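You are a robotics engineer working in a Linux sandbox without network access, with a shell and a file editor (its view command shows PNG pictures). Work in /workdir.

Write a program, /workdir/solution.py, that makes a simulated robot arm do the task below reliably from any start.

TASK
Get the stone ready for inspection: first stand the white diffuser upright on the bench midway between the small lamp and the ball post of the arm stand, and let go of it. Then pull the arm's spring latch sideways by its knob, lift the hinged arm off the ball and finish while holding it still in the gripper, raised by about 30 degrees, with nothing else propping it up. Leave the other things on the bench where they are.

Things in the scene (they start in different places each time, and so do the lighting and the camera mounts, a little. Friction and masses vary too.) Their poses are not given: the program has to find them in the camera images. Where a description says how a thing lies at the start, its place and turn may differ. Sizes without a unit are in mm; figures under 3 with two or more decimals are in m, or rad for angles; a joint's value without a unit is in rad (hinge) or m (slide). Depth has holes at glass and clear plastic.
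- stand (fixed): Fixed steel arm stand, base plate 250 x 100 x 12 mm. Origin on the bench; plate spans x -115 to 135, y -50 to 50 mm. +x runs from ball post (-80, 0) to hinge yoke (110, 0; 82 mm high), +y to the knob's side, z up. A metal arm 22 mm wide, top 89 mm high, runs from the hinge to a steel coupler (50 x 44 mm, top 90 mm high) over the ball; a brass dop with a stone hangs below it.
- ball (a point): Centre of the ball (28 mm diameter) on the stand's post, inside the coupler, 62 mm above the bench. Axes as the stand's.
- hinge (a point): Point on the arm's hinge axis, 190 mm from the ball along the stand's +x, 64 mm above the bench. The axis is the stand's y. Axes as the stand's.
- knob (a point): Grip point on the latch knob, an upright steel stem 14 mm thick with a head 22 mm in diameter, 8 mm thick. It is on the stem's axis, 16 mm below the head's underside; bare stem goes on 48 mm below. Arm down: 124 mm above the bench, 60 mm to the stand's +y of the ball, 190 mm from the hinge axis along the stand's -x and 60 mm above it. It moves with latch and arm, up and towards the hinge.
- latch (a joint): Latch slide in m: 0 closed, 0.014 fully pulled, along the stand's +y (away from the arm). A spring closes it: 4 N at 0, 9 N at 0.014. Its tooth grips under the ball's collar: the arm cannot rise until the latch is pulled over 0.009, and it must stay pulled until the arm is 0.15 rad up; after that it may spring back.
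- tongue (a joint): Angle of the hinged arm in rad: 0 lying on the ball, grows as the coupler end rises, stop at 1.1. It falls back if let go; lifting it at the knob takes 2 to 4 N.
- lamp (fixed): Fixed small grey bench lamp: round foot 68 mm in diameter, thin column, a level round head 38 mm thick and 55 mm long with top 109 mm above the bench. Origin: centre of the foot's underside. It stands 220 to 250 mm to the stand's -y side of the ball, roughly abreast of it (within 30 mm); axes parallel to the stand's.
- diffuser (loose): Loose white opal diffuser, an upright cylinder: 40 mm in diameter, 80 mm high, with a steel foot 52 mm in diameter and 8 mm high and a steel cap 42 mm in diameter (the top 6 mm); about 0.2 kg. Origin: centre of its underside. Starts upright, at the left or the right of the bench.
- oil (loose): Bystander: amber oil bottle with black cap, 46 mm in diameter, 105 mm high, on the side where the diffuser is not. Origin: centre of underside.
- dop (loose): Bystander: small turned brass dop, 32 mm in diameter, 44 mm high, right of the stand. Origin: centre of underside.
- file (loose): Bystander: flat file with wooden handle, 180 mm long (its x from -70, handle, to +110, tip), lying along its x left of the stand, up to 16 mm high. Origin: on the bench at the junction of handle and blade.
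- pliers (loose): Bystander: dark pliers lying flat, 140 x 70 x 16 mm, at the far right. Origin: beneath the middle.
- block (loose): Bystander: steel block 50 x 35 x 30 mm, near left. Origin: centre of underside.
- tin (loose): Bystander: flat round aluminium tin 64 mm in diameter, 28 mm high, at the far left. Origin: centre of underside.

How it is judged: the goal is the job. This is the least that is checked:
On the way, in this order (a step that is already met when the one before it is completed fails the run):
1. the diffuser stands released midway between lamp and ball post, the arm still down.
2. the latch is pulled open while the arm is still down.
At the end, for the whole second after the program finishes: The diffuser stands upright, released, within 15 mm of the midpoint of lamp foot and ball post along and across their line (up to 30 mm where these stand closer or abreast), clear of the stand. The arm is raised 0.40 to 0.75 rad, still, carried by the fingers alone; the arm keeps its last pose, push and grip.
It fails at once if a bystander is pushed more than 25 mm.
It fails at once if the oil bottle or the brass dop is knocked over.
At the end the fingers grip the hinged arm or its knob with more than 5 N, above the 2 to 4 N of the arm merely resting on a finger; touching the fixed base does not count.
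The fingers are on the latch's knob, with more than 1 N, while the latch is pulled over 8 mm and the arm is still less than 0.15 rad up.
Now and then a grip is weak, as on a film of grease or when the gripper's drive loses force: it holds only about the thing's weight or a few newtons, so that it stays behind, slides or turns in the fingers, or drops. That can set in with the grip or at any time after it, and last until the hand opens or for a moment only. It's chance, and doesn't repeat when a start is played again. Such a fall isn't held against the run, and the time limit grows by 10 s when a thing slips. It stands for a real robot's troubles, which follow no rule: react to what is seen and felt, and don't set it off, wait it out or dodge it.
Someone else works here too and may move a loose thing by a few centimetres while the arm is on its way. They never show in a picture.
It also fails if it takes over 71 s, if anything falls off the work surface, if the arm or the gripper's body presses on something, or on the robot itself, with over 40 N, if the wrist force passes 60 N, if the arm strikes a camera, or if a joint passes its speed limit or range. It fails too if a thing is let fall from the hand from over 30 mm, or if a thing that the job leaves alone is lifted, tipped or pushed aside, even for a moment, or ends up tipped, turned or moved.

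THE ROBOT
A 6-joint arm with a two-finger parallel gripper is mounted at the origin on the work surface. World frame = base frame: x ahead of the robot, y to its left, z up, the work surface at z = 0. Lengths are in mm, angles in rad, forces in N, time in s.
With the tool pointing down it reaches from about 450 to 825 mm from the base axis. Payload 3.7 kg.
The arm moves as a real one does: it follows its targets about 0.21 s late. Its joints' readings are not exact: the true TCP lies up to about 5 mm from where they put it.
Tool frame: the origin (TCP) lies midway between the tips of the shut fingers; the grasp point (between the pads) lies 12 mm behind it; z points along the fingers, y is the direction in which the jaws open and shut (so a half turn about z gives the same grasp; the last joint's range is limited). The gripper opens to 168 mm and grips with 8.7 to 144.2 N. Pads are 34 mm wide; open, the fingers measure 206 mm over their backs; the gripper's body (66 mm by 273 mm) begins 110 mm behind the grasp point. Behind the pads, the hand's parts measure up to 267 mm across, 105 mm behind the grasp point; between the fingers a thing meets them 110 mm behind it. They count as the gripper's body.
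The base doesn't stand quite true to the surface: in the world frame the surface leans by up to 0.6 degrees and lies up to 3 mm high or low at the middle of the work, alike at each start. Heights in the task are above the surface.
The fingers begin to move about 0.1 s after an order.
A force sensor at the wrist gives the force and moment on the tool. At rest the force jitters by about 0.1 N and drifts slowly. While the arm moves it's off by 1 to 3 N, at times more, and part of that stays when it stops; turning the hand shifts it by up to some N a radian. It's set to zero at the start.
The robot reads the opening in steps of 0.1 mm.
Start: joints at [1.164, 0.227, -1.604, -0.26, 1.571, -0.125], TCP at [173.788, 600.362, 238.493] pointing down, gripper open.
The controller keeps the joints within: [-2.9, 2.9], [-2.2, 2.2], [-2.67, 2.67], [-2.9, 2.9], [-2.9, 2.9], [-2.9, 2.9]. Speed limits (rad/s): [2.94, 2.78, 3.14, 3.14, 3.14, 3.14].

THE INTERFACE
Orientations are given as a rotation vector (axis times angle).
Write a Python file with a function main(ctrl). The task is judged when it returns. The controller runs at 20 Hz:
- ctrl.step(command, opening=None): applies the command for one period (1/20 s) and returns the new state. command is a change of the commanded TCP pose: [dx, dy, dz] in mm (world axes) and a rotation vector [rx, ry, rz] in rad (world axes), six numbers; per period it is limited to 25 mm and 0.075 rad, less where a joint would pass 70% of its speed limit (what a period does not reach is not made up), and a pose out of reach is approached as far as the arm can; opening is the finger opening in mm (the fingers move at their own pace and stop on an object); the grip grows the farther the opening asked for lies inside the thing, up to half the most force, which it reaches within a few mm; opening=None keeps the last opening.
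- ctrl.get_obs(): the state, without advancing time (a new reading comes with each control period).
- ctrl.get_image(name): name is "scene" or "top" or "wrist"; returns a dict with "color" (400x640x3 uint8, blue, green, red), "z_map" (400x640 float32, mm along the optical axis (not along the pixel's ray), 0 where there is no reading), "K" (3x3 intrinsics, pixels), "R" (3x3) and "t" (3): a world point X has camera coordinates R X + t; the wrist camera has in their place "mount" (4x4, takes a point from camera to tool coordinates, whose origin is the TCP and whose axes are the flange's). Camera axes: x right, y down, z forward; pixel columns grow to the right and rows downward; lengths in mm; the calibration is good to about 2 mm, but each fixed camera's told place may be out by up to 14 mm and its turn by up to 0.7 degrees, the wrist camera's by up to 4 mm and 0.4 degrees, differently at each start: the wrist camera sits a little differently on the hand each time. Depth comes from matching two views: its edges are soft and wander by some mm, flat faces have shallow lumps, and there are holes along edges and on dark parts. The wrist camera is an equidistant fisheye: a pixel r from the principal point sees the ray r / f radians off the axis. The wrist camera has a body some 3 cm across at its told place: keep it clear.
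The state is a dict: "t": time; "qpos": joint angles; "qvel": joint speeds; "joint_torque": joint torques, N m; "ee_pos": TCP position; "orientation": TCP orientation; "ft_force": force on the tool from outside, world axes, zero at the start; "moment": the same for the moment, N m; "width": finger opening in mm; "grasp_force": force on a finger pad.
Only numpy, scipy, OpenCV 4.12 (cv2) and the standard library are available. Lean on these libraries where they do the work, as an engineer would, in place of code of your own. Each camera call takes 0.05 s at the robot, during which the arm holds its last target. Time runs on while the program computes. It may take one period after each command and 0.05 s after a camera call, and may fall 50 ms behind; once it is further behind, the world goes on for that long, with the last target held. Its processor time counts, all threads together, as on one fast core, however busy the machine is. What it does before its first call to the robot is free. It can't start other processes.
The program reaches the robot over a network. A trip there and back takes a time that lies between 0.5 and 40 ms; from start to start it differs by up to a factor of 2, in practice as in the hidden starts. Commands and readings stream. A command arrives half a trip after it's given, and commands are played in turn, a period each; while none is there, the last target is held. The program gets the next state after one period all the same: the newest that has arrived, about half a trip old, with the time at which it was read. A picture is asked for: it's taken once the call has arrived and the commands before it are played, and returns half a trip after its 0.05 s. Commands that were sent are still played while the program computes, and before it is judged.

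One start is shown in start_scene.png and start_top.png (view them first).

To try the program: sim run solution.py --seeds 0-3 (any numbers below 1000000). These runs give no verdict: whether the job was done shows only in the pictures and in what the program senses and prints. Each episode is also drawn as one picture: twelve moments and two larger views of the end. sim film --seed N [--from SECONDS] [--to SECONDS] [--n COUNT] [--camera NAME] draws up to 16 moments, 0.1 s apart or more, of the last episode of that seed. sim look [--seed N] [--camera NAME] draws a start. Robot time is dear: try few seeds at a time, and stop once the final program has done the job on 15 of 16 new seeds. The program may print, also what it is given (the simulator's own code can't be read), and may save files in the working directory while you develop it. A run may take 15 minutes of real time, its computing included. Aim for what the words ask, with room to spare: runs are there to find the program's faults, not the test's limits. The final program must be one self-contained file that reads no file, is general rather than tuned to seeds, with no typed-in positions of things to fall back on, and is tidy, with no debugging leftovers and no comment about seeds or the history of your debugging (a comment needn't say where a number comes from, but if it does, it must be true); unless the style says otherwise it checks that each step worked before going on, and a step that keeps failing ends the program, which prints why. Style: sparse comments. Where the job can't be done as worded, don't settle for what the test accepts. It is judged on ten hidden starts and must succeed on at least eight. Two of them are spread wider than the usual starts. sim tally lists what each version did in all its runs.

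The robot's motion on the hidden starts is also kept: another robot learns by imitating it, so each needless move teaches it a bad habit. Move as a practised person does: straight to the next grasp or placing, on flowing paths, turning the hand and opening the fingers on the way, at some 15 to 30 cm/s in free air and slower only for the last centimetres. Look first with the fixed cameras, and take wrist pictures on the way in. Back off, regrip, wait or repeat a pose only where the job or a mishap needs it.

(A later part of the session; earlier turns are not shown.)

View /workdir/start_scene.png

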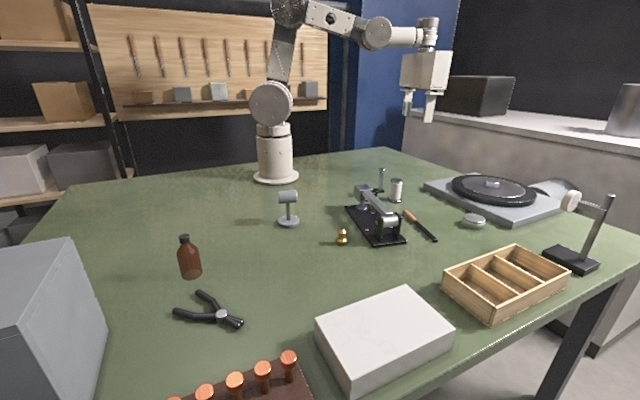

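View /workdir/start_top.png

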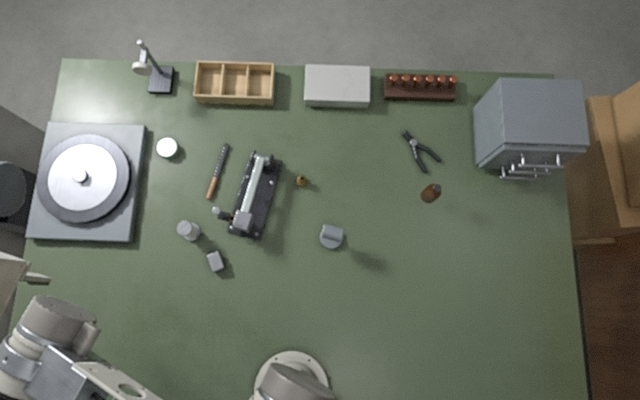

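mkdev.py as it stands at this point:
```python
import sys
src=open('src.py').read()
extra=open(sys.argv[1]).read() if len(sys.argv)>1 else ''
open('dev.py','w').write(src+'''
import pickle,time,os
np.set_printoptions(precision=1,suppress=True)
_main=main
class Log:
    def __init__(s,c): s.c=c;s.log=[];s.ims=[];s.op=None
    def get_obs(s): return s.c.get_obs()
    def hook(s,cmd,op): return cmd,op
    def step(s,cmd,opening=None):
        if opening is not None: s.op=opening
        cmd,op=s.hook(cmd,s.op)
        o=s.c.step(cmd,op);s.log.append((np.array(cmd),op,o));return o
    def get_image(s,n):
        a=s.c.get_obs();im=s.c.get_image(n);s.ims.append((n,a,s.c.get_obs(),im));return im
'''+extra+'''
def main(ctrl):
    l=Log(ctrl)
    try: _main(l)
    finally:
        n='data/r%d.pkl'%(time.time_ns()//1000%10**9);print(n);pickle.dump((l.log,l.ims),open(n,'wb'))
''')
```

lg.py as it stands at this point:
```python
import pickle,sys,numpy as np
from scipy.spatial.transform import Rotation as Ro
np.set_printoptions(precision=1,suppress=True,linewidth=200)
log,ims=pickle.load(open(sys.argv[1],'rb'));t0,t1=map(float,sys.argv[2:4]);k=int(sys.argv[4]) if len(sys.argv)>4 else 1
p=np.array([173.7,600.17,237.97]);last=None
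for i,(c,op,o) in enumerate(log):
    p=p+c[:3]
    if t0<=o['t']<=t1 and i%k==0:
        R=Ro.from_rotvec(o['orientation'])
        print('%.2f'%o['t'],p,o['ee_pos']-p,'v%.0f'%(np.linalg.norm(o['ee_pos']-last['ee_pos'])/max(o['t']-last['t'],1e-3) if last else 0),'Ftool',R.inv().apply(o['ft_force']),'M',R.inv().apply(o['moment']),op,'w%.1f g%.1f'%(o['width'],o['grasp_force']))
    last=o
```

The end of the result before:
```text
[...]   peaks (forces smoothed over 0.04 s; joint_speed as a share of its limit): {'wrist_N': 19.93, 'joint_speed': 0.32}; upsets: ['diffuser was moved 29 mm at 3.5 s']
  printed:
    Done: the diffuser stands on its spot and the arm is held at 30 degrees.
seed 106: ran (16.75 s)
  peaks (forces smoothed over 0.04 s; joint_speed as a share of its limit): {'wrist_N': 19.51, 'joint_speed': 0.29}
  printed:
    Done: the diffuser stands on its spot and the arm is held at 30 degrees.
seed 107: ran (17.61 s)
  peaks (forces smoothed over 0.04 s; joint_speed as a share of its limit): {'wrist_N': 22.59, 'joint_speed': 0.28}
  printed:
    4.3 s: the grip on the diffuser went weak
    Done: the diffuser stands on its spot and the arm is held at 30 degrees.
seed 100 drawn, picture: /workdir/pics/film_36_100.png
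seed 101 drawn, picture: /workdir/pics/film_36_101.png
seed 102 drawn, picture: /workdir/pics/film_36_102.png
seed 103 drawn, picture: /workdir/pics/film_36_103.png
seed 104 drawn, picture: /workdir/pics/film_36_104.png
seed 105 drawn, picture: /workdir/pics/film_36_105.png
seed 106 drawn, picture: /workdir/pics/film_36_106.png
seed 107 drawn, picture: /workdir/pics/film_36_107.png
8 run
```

```bash
cd /workdir; sim film --seed 107 --from 3.2 --to 6.2 --n 16 --camera wrist; cp pics/film_36_107.png pics/keep107.png; ls -t pics | head -3; python3 mkdev.py; sim run dev.py --seeds 107 | sed 's/np.float64//g; s/array//g'; python3 lg.py $(ls -t data/r*.pkl | head -1) 3.4 4.9
```

View /workdir/pics/keep107.png

```text
picture: /workdir/pics/part_1_107.png
keep107.png
part_1_107.png
film_36_107.png
seed 107: ran (15.17 s)
  peaks (forces smoothed over 0.04 s; joint_speed as a share of its limit): {'wrist_N': 24.86, 'joint_speed': 0.28}
  printed:
    start Frame(origin=([496.7, -26.5,   0. ]), yaw=(0.16275662183761597)) [ 530.3 -271.5    0. ] [435.  372.2   0. ]
      diffuser 1.4417 [361.1 438.6 163.4] [437.4 387.7   1.1]
      diffuser 1.9083 [427.7 394.7 122.2] [436.8 387.7   1.8]
      depth 3.625 [436.3 386.8  99.8] 43.46871
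      fixtures Frame(origin=([501.9, -15.9,   1.7]), yaw=(0.1323326975107193)) [ 536.1 -259.1    0.4] 43.479347
      down 7.2417 [ 518.9 -137.6   34.5] [ 519.5 -137.7   37.5] [-0.4 -0.2  3.2]
      fixtures Frame(origin=([501.8, -15.8,   1.1]), yaw=(0.1345609724521637)) [ 536.3 -260.1   -0.2] None
      placed [0.7 1.3 0. ]
      rest 0.001567977381054464
      fixtures Frame(origin=([501.8, -15.2,   0.7]), yaw=(0.13456498086452484)) [ 535.3 -260.1   -1. ] 12.130089
      grip 10.175 13.578 [-0.4  0.3  4.3]
      pulled 11.075 17.639209850826074 [  9.  -13.8  -0.8]
      angle 0.5177843789702838 [np.float32(35.11937), np.float32(35.20784)] [ 4.4 -9.9 -5.2] 2.096849995675165 15.89455015843059 70.79426981974393
      placed [-3.2  2.3 -0.2]
    Done: the diffuser stands on its spot and the arm is held at 30 degrees.
    data/r559100795.pkl
seed 107 drawn, picture: /workdir/pics/film_37_107.png
1 run
3.41 [436.8 387.6  99.8] [ -2.1  -1.3 -47.4] v137 Ftool [-0.1 -0.1  4.7] M [-0.  0. -0.] 0.0 w39.0 g72.1
3.46 [436.9 387.1 113.7] [ -1.9  -0.5 -52.9] v171 Ftool [ 0.1 -0.4  4.5] M [-0.  0.  0.] 0.0 w39.0 g72.1
3.51 [437.1 385.8 127.7] [ -1.8   1.  -56.7] v202 Ftool [-0.2 -0.6  3.6] M [-0.  0. -0.] 0.0 w39.0 g72.1
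3.56 [437.4 383.4 141.5] [ -1.8   3.5 -58.9] v232 Ftool [-0.1  0.3  4.2] M [0. 0. 0.] 0.0 w39.0 g72.1
3.67 [437.9 379.7 155. ] [ -0.8   6.7 -41.6] v264 Ftool [ 0.4 -1.   1. ] M [ 0. -0.  0.] 0.0 w39.0 g72.1
3.73 [438.7 374.5 167.9] [ -0.3  11.7 -42.2] v248 Ftool [ 1.3 -0.4 -2.9] M [ 0.   0.1 -0. ] 0.0 w39.0 g72.1
3.77 [439.7 367.4 179.9] [ -1.1  17.6 -44.6] v195 Ftool [ 1.3 -1.4 -0.6] M [0.1 0.1 0. ] 0.0 w39.0 g72.1
3.83 [441.  358.3 190.4] [ -3.   24.  -46.7] v177 Ftool [-0.1 -1.9  2.9] M [0.1 0.1 0. ] 0.0 w39.0 g72.1
3.88 [442.5 347.3 199. ] [ -4.9  31.2 -46.2] v196 Ftool [ 0.5 -2.5  2.5] M [0.2 0.1 0. ] 0.0 w39.0 g72.1
3.92 [444.3 334.9 205.1] [ -6.2  38.6 -42.1] v228 Ftool [ 0.6 -1.9  2.1] M [ 0.2  0.1 -0. ] 0.0 w39.0 g72.1
3.98 [446.2 321.6 209. ] [ -6.9  45.5 -35.1] v253 Ftool [ 0.5 -2.8  1.1] M [ 0.2  0.1 -0. ] 0.0 w39.0 g72.1
4.03 [448.2 307.9 210.9] [ -7.2  51.1 -26.6] v266 Ftool [ 1.3 -1.9  0.8] M [0.2 0.1 0. ] 0.0 w39.0 g72.1
4.08 [450.2 294.  211.3] [ -7.1  55.3 -17.7] v271 Ftool [ 1.2 -1.5 -1.1] M [ 0.1  0.  -0. ] 0.0 w39.0 g72.1
4.12 [452.1 280.2 211.3] [ -6.7  58.2 -10. ] v272 Ftool [ 1.1 -1.9 -1.8] M [0.1 0.1 0. ] 0.0 w39.0 g72.1
4.17 [454.1 266.3 211.3] [-6.5 59.9 -4.7] v270 Ftool [ 0.3 -1.9  0.8] M [ 0.1  0.1 -0. ] 0.0 w39.0 g72.1
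4.22 [456.1 252.5 211.3] [-6.6 60.6 -1.5] v272 Ftool [ 1.3 -1.9 -0. ] M [0. 0. 0.] 0.0 w39.0 g72.1
4.28 [458.1 238.6 211.3] [-6.8 60.9  0.2] v275 Ftool [ 0.8 -0.4  0.8] M [ 0.  0. -0.] 0.0 w39.0 g72.1
4.33 [460.1 224.8 211.3] [-7.  61.   0.9] v278 Ftool [ 0.9 -0.9  1.7] M [-0. -0.  0.] 0.0 w39.0 g72.1
4.38 [462.  210.9 211.3] [-7.2 61.1  1.3] v279 Ftool [-0.7 -0.2  2.7] M [-0. -0. -0.] 0.0 w39.0 g72.1
4.42 [464.  197.  211.3] [-7.3 61.1  1.5] v280 Ftool [-0.1 -0.1  2.2] M [-0. -0.  0.] 0.0 w39.0 g72.1
4.47 [466.  183.2 211.3] [-7.3 61.1  1.6] v280 Ftool [ 0.1 -0.1  0.8] M [-0. -0.  0.] 0.0 w39.0 g72.1
4.53 [468.  169.3 211.3] [-7.3 61.1  1.7] v280 Ftool [0.1 0.7 4. ] M [-0.  0.  0.] 0.0 w39.0 g72.1
4.58 [470.  155.5 211.3] [-7.3 61.1  1.8] v280 Ftool [0.8 0.4 3.5] M [-0. -0.  0.] 0.0 w39.0 g72.1
4.62 [472.  141.6 211.3] [-7.3 61.1  1.9] v280 Ftool [0.7 1.7 3.2] M [-0. -0.  0.] 0.0 w39.0 g72.1
4.67 [473.9 127.7 211.3] [-7.3 61.1  1.9] v280 Ftool [1.4 1.4 3. ] M [-0.  0.  0.] 0.0 w39.0 g72.1
4.72 [475.9 113.9 211.3] [-7.3 61.1  1.9] v280 Ftool [-0.4  1.   4.1] M [-0. -0.  0.] 0.0 w39.0 g72.1
4.78 [477.9 100.  211.3] [-7.3 61.2  1.9] v280 Ftool [-0.4 -0.   2.4] M [-0.  0.  0.] 0.0 w39.0 g72.1
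4.83 [479.9  86.2 211.3] [-7.3 61.2  1.9] v280 Ftool [-0.4  0.5  1.1] M [-0. -0.  0.] 0.0 w39.0 g72.1
4.88 [481.9  72.3 211.3] [-7.2 61.2  1.9] v280 Ftool [-0.9 -0.9 -0. ] M [-0.  0.  0.] 0.0 w39.0 g72.1
```

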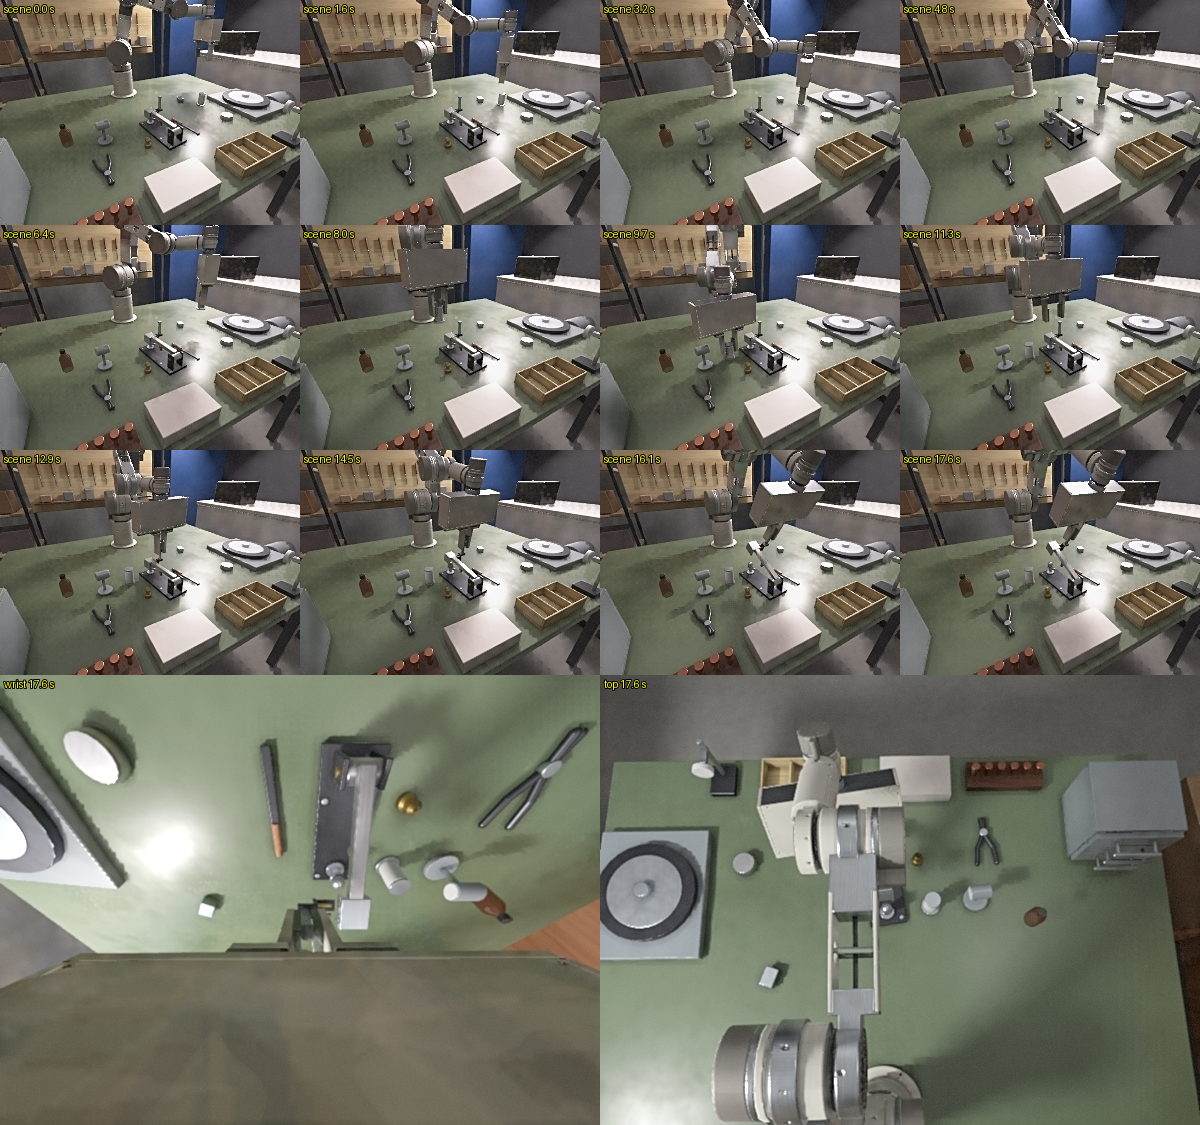

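```bash
cd /workdir; sim run solution.py --seeds 108-115 | grep -v drawn; sim tally | tail -4
```

```text
seed 108: ran (18.52 s)
  peaks (forces smoothed over 0.04 s; joint_speed as a share of its limit): {'wrist_N': 20.38, 'joint_speed': 0.32}; upsets: ['diffuser was moved 27 mm at 4.4 s']
  printed:
    Done: the diffuser stands on its spot and the arm is held at 30 degrees.
seed 109: ran (18.75 s)
  peaks (forces smoothed over 0.04 s; joint_speed as a share of its limit): {'wrist_N': 25.09, 'joint_speed': 0.37}
  printed:
    6.3 s: the grip on the diffuser went weak
    Done: the diffuser stands on its spot and the arm is held at 29 degrees.
seed 110: ran (14.77 s)
  peaks (forces smoothed over 0.04 s; joint_speed as a share of its limit): {'wrist_N': 21.63, 'joint_speed': 0.34}
  printed:
    Done: the diffuser stands on its spot and the arm is held at 30 degrees.
seed 111: ran (15.47 s)
  peaks (forces smoothed over 0.04 s; joint_speed as a share of its limit): {'wrist_N': 19.9, 'joint_speed': 0.35}
  printed:
    Done: the diffuser stands on its spot and the arm is held at 29 degrees.
seed 112: ran (16.31 s)
  peaks (forces smoothed over 0.04 s; joint_speed as a share of its limit): {'wrist_N': 27.44, 'joint_speed': 0.33}
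  printed:
    Done: the diffuser stands on its spot and the arm is held at 30 degrees.
seed 113: ran (16.56 s)
  peaks (forces smoothed over 0.04 s; joint_speed as a share of its limit): {'wrist_N': 20.26, 'joint_speed': 0.32}
  printed:
    Done: the diffuser stands on its spot and the arm is held at 29 degrees.
seed 114: ran (16.39 s)
  peaks (forces smoothed over 0.04 s; joint_speed as a share of its limit): {'wrist_N': 20.41, 'joint_speed': 0.33}
  printed:
    Done: the diffuser stands on its spot and the arm is held at 29 degrees.
seed 115: ran (17.07 s)
  peaks (forces smoothed over 0.04 s; joint_speed as a share of its limit): {'wrist_N': 24.67, 'joint_speed': 0.28}
  printed:
    3.6 s: the grip on the diffuser went weak
    Done: the diffuser stands on its spot and the arm is held at 29 degrees.
8 run
version 8, dev.py: 1 runs, on seeds 12; peak wrist force 24 N, highest fall 0 mm, largest shift of a thing to be left alone 0 mm
version 9, dev.py: 1 runs, on seeds 13; peak wrist force 20 N, highest fall 0 mm, largest shift of a thing to be left alone 0 mm
version 10, solution.py as it stands: 16 runs, on seeds 100-115; peak wrist force 27 N, highest fall 0 mm, largest shift of a thing to be left alone 0 mm
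version 11, dev.py: 1 runs, on seeds 107; peak wrist force 25 N, highest fall 0 mm, largest shift of a thing to be left alone 0 mm
```

```bash
cd /workdir; sim film --seed 115 --from 2.0 --to 3.5 --n 16 --camera wrist; sim run dev.py --seeds 109,115 | grep -E "seed|peaks|weak|data/|Done"; cat > t3.py <<'E'
import pickle,glob,os,numpy as np
for f in sorted(glob.glob('data/r*.pkl'),key=os.path.getmtime):
    log,_=pickle.load(open(f,'rb'))
    i=next((i for i,(c,op,o) in enumerate(log) if o['grasp_force']>0),None)
    if i: print(f,' '.join('%.1f/%.0f'%(o['width'],o['grasp_force']) for c,op,o in log[i-1:i+8]))
E
python3 t3.py
```

```text
picture: /workdir/pics/part_2_115.png
seed 109: ran (17.21 s)
  peaks (forces smoothed over 0.04 s; joint_speed as a share of its limit): {'wrist_N': 23.1, 'joint_speed': 0.37}
    Done: the diffuser stands on its spot and the arm is held at 29 degrees.
    data/r646896236.pkl
seed 115: ran (15.1 s)
  peaks (forces smoothed over 0.04 s; joint_speed as a share of its limit): {'wrist_N': 24.28, 'joint_speed': 0.28}
    Done: the diffuser stands on its spot and the arm is held at 29 degrees.
    data/r646081960.pkl
seed 109 drawn, picture: /workdir/pics/film_47_109.png
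seed 115 drawn, picture: /workdir/pics/film_47_115.png
data/r569329665.pkl 44.8/0 39.1/72 39.0/72 39.0/72 39.0/72 39.0/72 39.0/72 39.0/72 39.0/72
data/r571306864.pkl 44.8/0 39.1/72 39.0/72 39.0/72 39.0/72 39.0/72 39.0/72 39.0/72 39.0/72
data/r904674944.pkl 47.0/0 39.4/50 39.0/72 39.0/72 39.0/72 39.0/72 39.0/72 39.0/72 39.0/72
data/r904705333.pkl 47.0/0 39.4/50 39.0/72 39.0/72 39.0/72 39.0/72 39.0/72 39.0/72 39.0/72
data/r913091155.pkl 47.0/0 39.4/50 39.0/72 39.0/72 39.0/72 39.0/72 39.0/72 39.0/72 39.0/72
data/r144855687.pkl 45.7/0 39.1/72 39.0/72 39.0/72 39.0/72 39.0/72 39.0/72 39.0/72 39.0/72
data/r144914707.pkl 45.7/0 39.1/72 39.0/72 39.0/72 39.0/72 39.0/72 39.0/72 39.0/72 39.0/72
data/r145147560.pkl 47.0/0 39.4/50 39.0/72 39.0/72 39.0/72 39.0/72 39.0/72 39.0/72 39.0/72
data/r150510434.pkl 47.0/0 39.4/50 39.0/72 39.0/72 39.0/72 39.0/72 39.0/72 39.0/72 39.0/72
data/r161738817.pkl 47.0/0 39.4/50 39.0/72 39.0/72 39.0/72 39.0/72 39.0/72 39.0/72 39.0/72
data/r166008768.pkl 47.0/0 39.4/50 39.0/72 39.0/72 39.0/72 39.0/72 39.0/72 39.0/72 39.0/72
data/r220649812.pkl 47.0/0 39.4/50 39.0/72 39.0/72 39.0/72 39.0/72 39.0/72 39.0/72 39.0/72
data/r221632862.pkl 47.0/0 39.4/49 39.0/72 39.0/72 39.0/72 39.0/72 39.0/72 39.0/72 39.0/72
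data/r372261180.pkl 43.1/0 39.1/72 39.0/72 39.0/72 39.0/72 39.0/72 39.0/72 39.0/72 39.0/72
data/r408100114.pkl 41.8/0 39.0/72 39.0/72 39.0/72 39.0/72 39.0/72 39.0/72 39.0/72 39.0/72
data/r430679994.pkl 43.1/0 39.1/72 39.0/72 39.0/72 40.0/0 40.7/0 41.0/0 41.0/0 41.0/0
data/r559100795.pkl 43.1/0 39.1/72 39.0/72 39.0/72 39.0/72 39.0/72 39.0/72 39.0/72 39.0/72
data/r646081960.pkl 41.8/0 39.0/72 39.0/72 39.0/72 39.0/72 39.0/72 39.0/72 39.0/72 39.0/72
data/r646896236.pkl 43.1/0 39.1/72 39.0/72 39.0/72 39.0/72 39.0/72 39.0/72 39.0/72 39.0/72
```

View /workdir/pics/part_2_115.png

View /workdir/pics/film_46_115.png

```bash
cd /workdir; ls pics | grep film_4; grep -n -i -E "seed|DEV|print\(|open\(" solution.py; tail -25 solution.py
```

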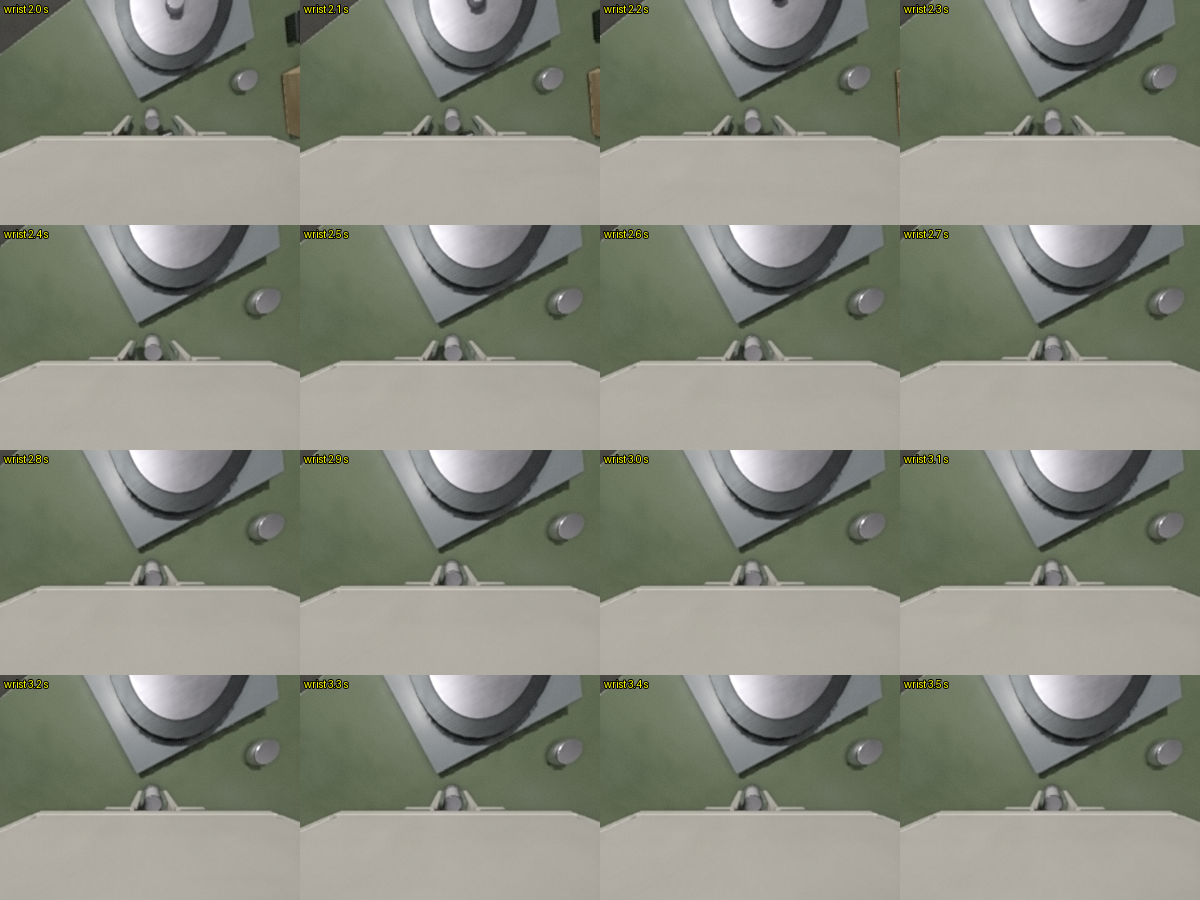

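```text
The path /workdir/pics/film_46_115.png does not exist. Please provide a valid path.
```

```text
film_45_108.png
film_45_109.png
film_45_110.png
film_45_111.png
film_45_112.png
film_45_113.png
film_45_114.png
film_45_115.png
film_47_109.png
film_47_115.png
640:                print(f"{self.robot.obs['t']:.1f} s: {mishap}")
911:        print(f"Done: the diffuser stands on its spot and the arm is held at {np.degrees(angle):.0f} degrees.")
918:        print("Stopped:", failure)
            robot.wait(1.0, KNOB_OPENING, lambda: robot.obs["width"] > KNOB_OPENING - 20)
            raise

    def check_arm(self, hold):
        depths = []
        for _ in range(2):
            hold.hold(0.3)
            view = self.robot.look()
            depths.append(view.held_depth)
        angle = arm_angle(view, self.stand)
        if angle is None or abs(angle - LIFT_ANGLE) > ANGLE_TOLERANCE:
            raise HeldMishap("the arm is not at its angle")
        if None not in depths and depths[0] - depths[1] > 0.6:
            raise HeldMishap("the knob creeps in the fingers")
        if not self.check_diffuser(view, must_show=False):
            raise HeldMishap("the diffuser has left its spot")
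        hold.firm_step()
        print(f"Done: the diffuser stands on its spot and the arm is held at {np.degrees(angle):.0f} degrees.")


def main(ctrl):
    try:
        Job(ctrl).run()
    except Failure as failure:
        print("Stopped:", failure)
```

```bash
cd /workdir; sim run solution.py --seeds 109,115 | grep -v drawn; sim tally | grep "as it stands"
```

View /workdir/pics/film_45_112.png

```text
seed 109: ran (17.21 s)
  peaks (forces smoothed over 0.04 s; joint_speed as a share of its limit): {'wrist_N': 23.39, 'joint_speed': 0.37}
  printed:
    Done: the diffuser stands on its spot and the arm is held at 29 degrees.
seed 115: ran (15.1 s)
  peaks (forces smoothed over 0.04 s; joint_speed as a share of its limit): {'wrist_N': 24.28, 'joint_speed': 0.28}
  printed:
    Done: the diffuser stands on its spot and the arm is held at 29 degrees.
2 run
version 10, solution.py as it stands: 18 runs, on seeds 100-115; peak wrist force 27 N, highest fall 0 mm, largest shift of a thing to be left alone 0 mm
```

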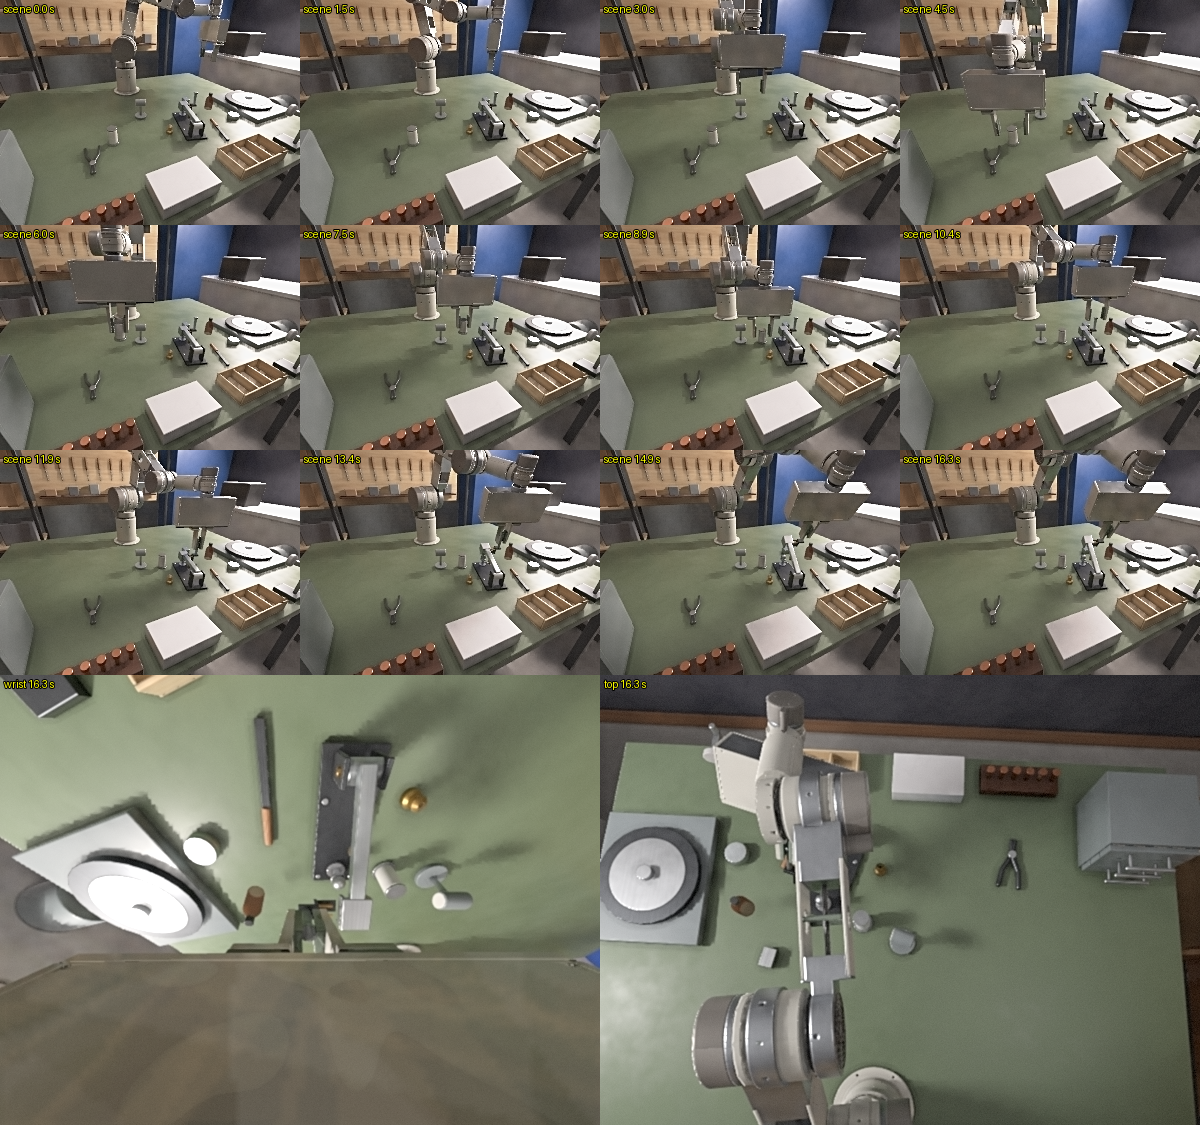

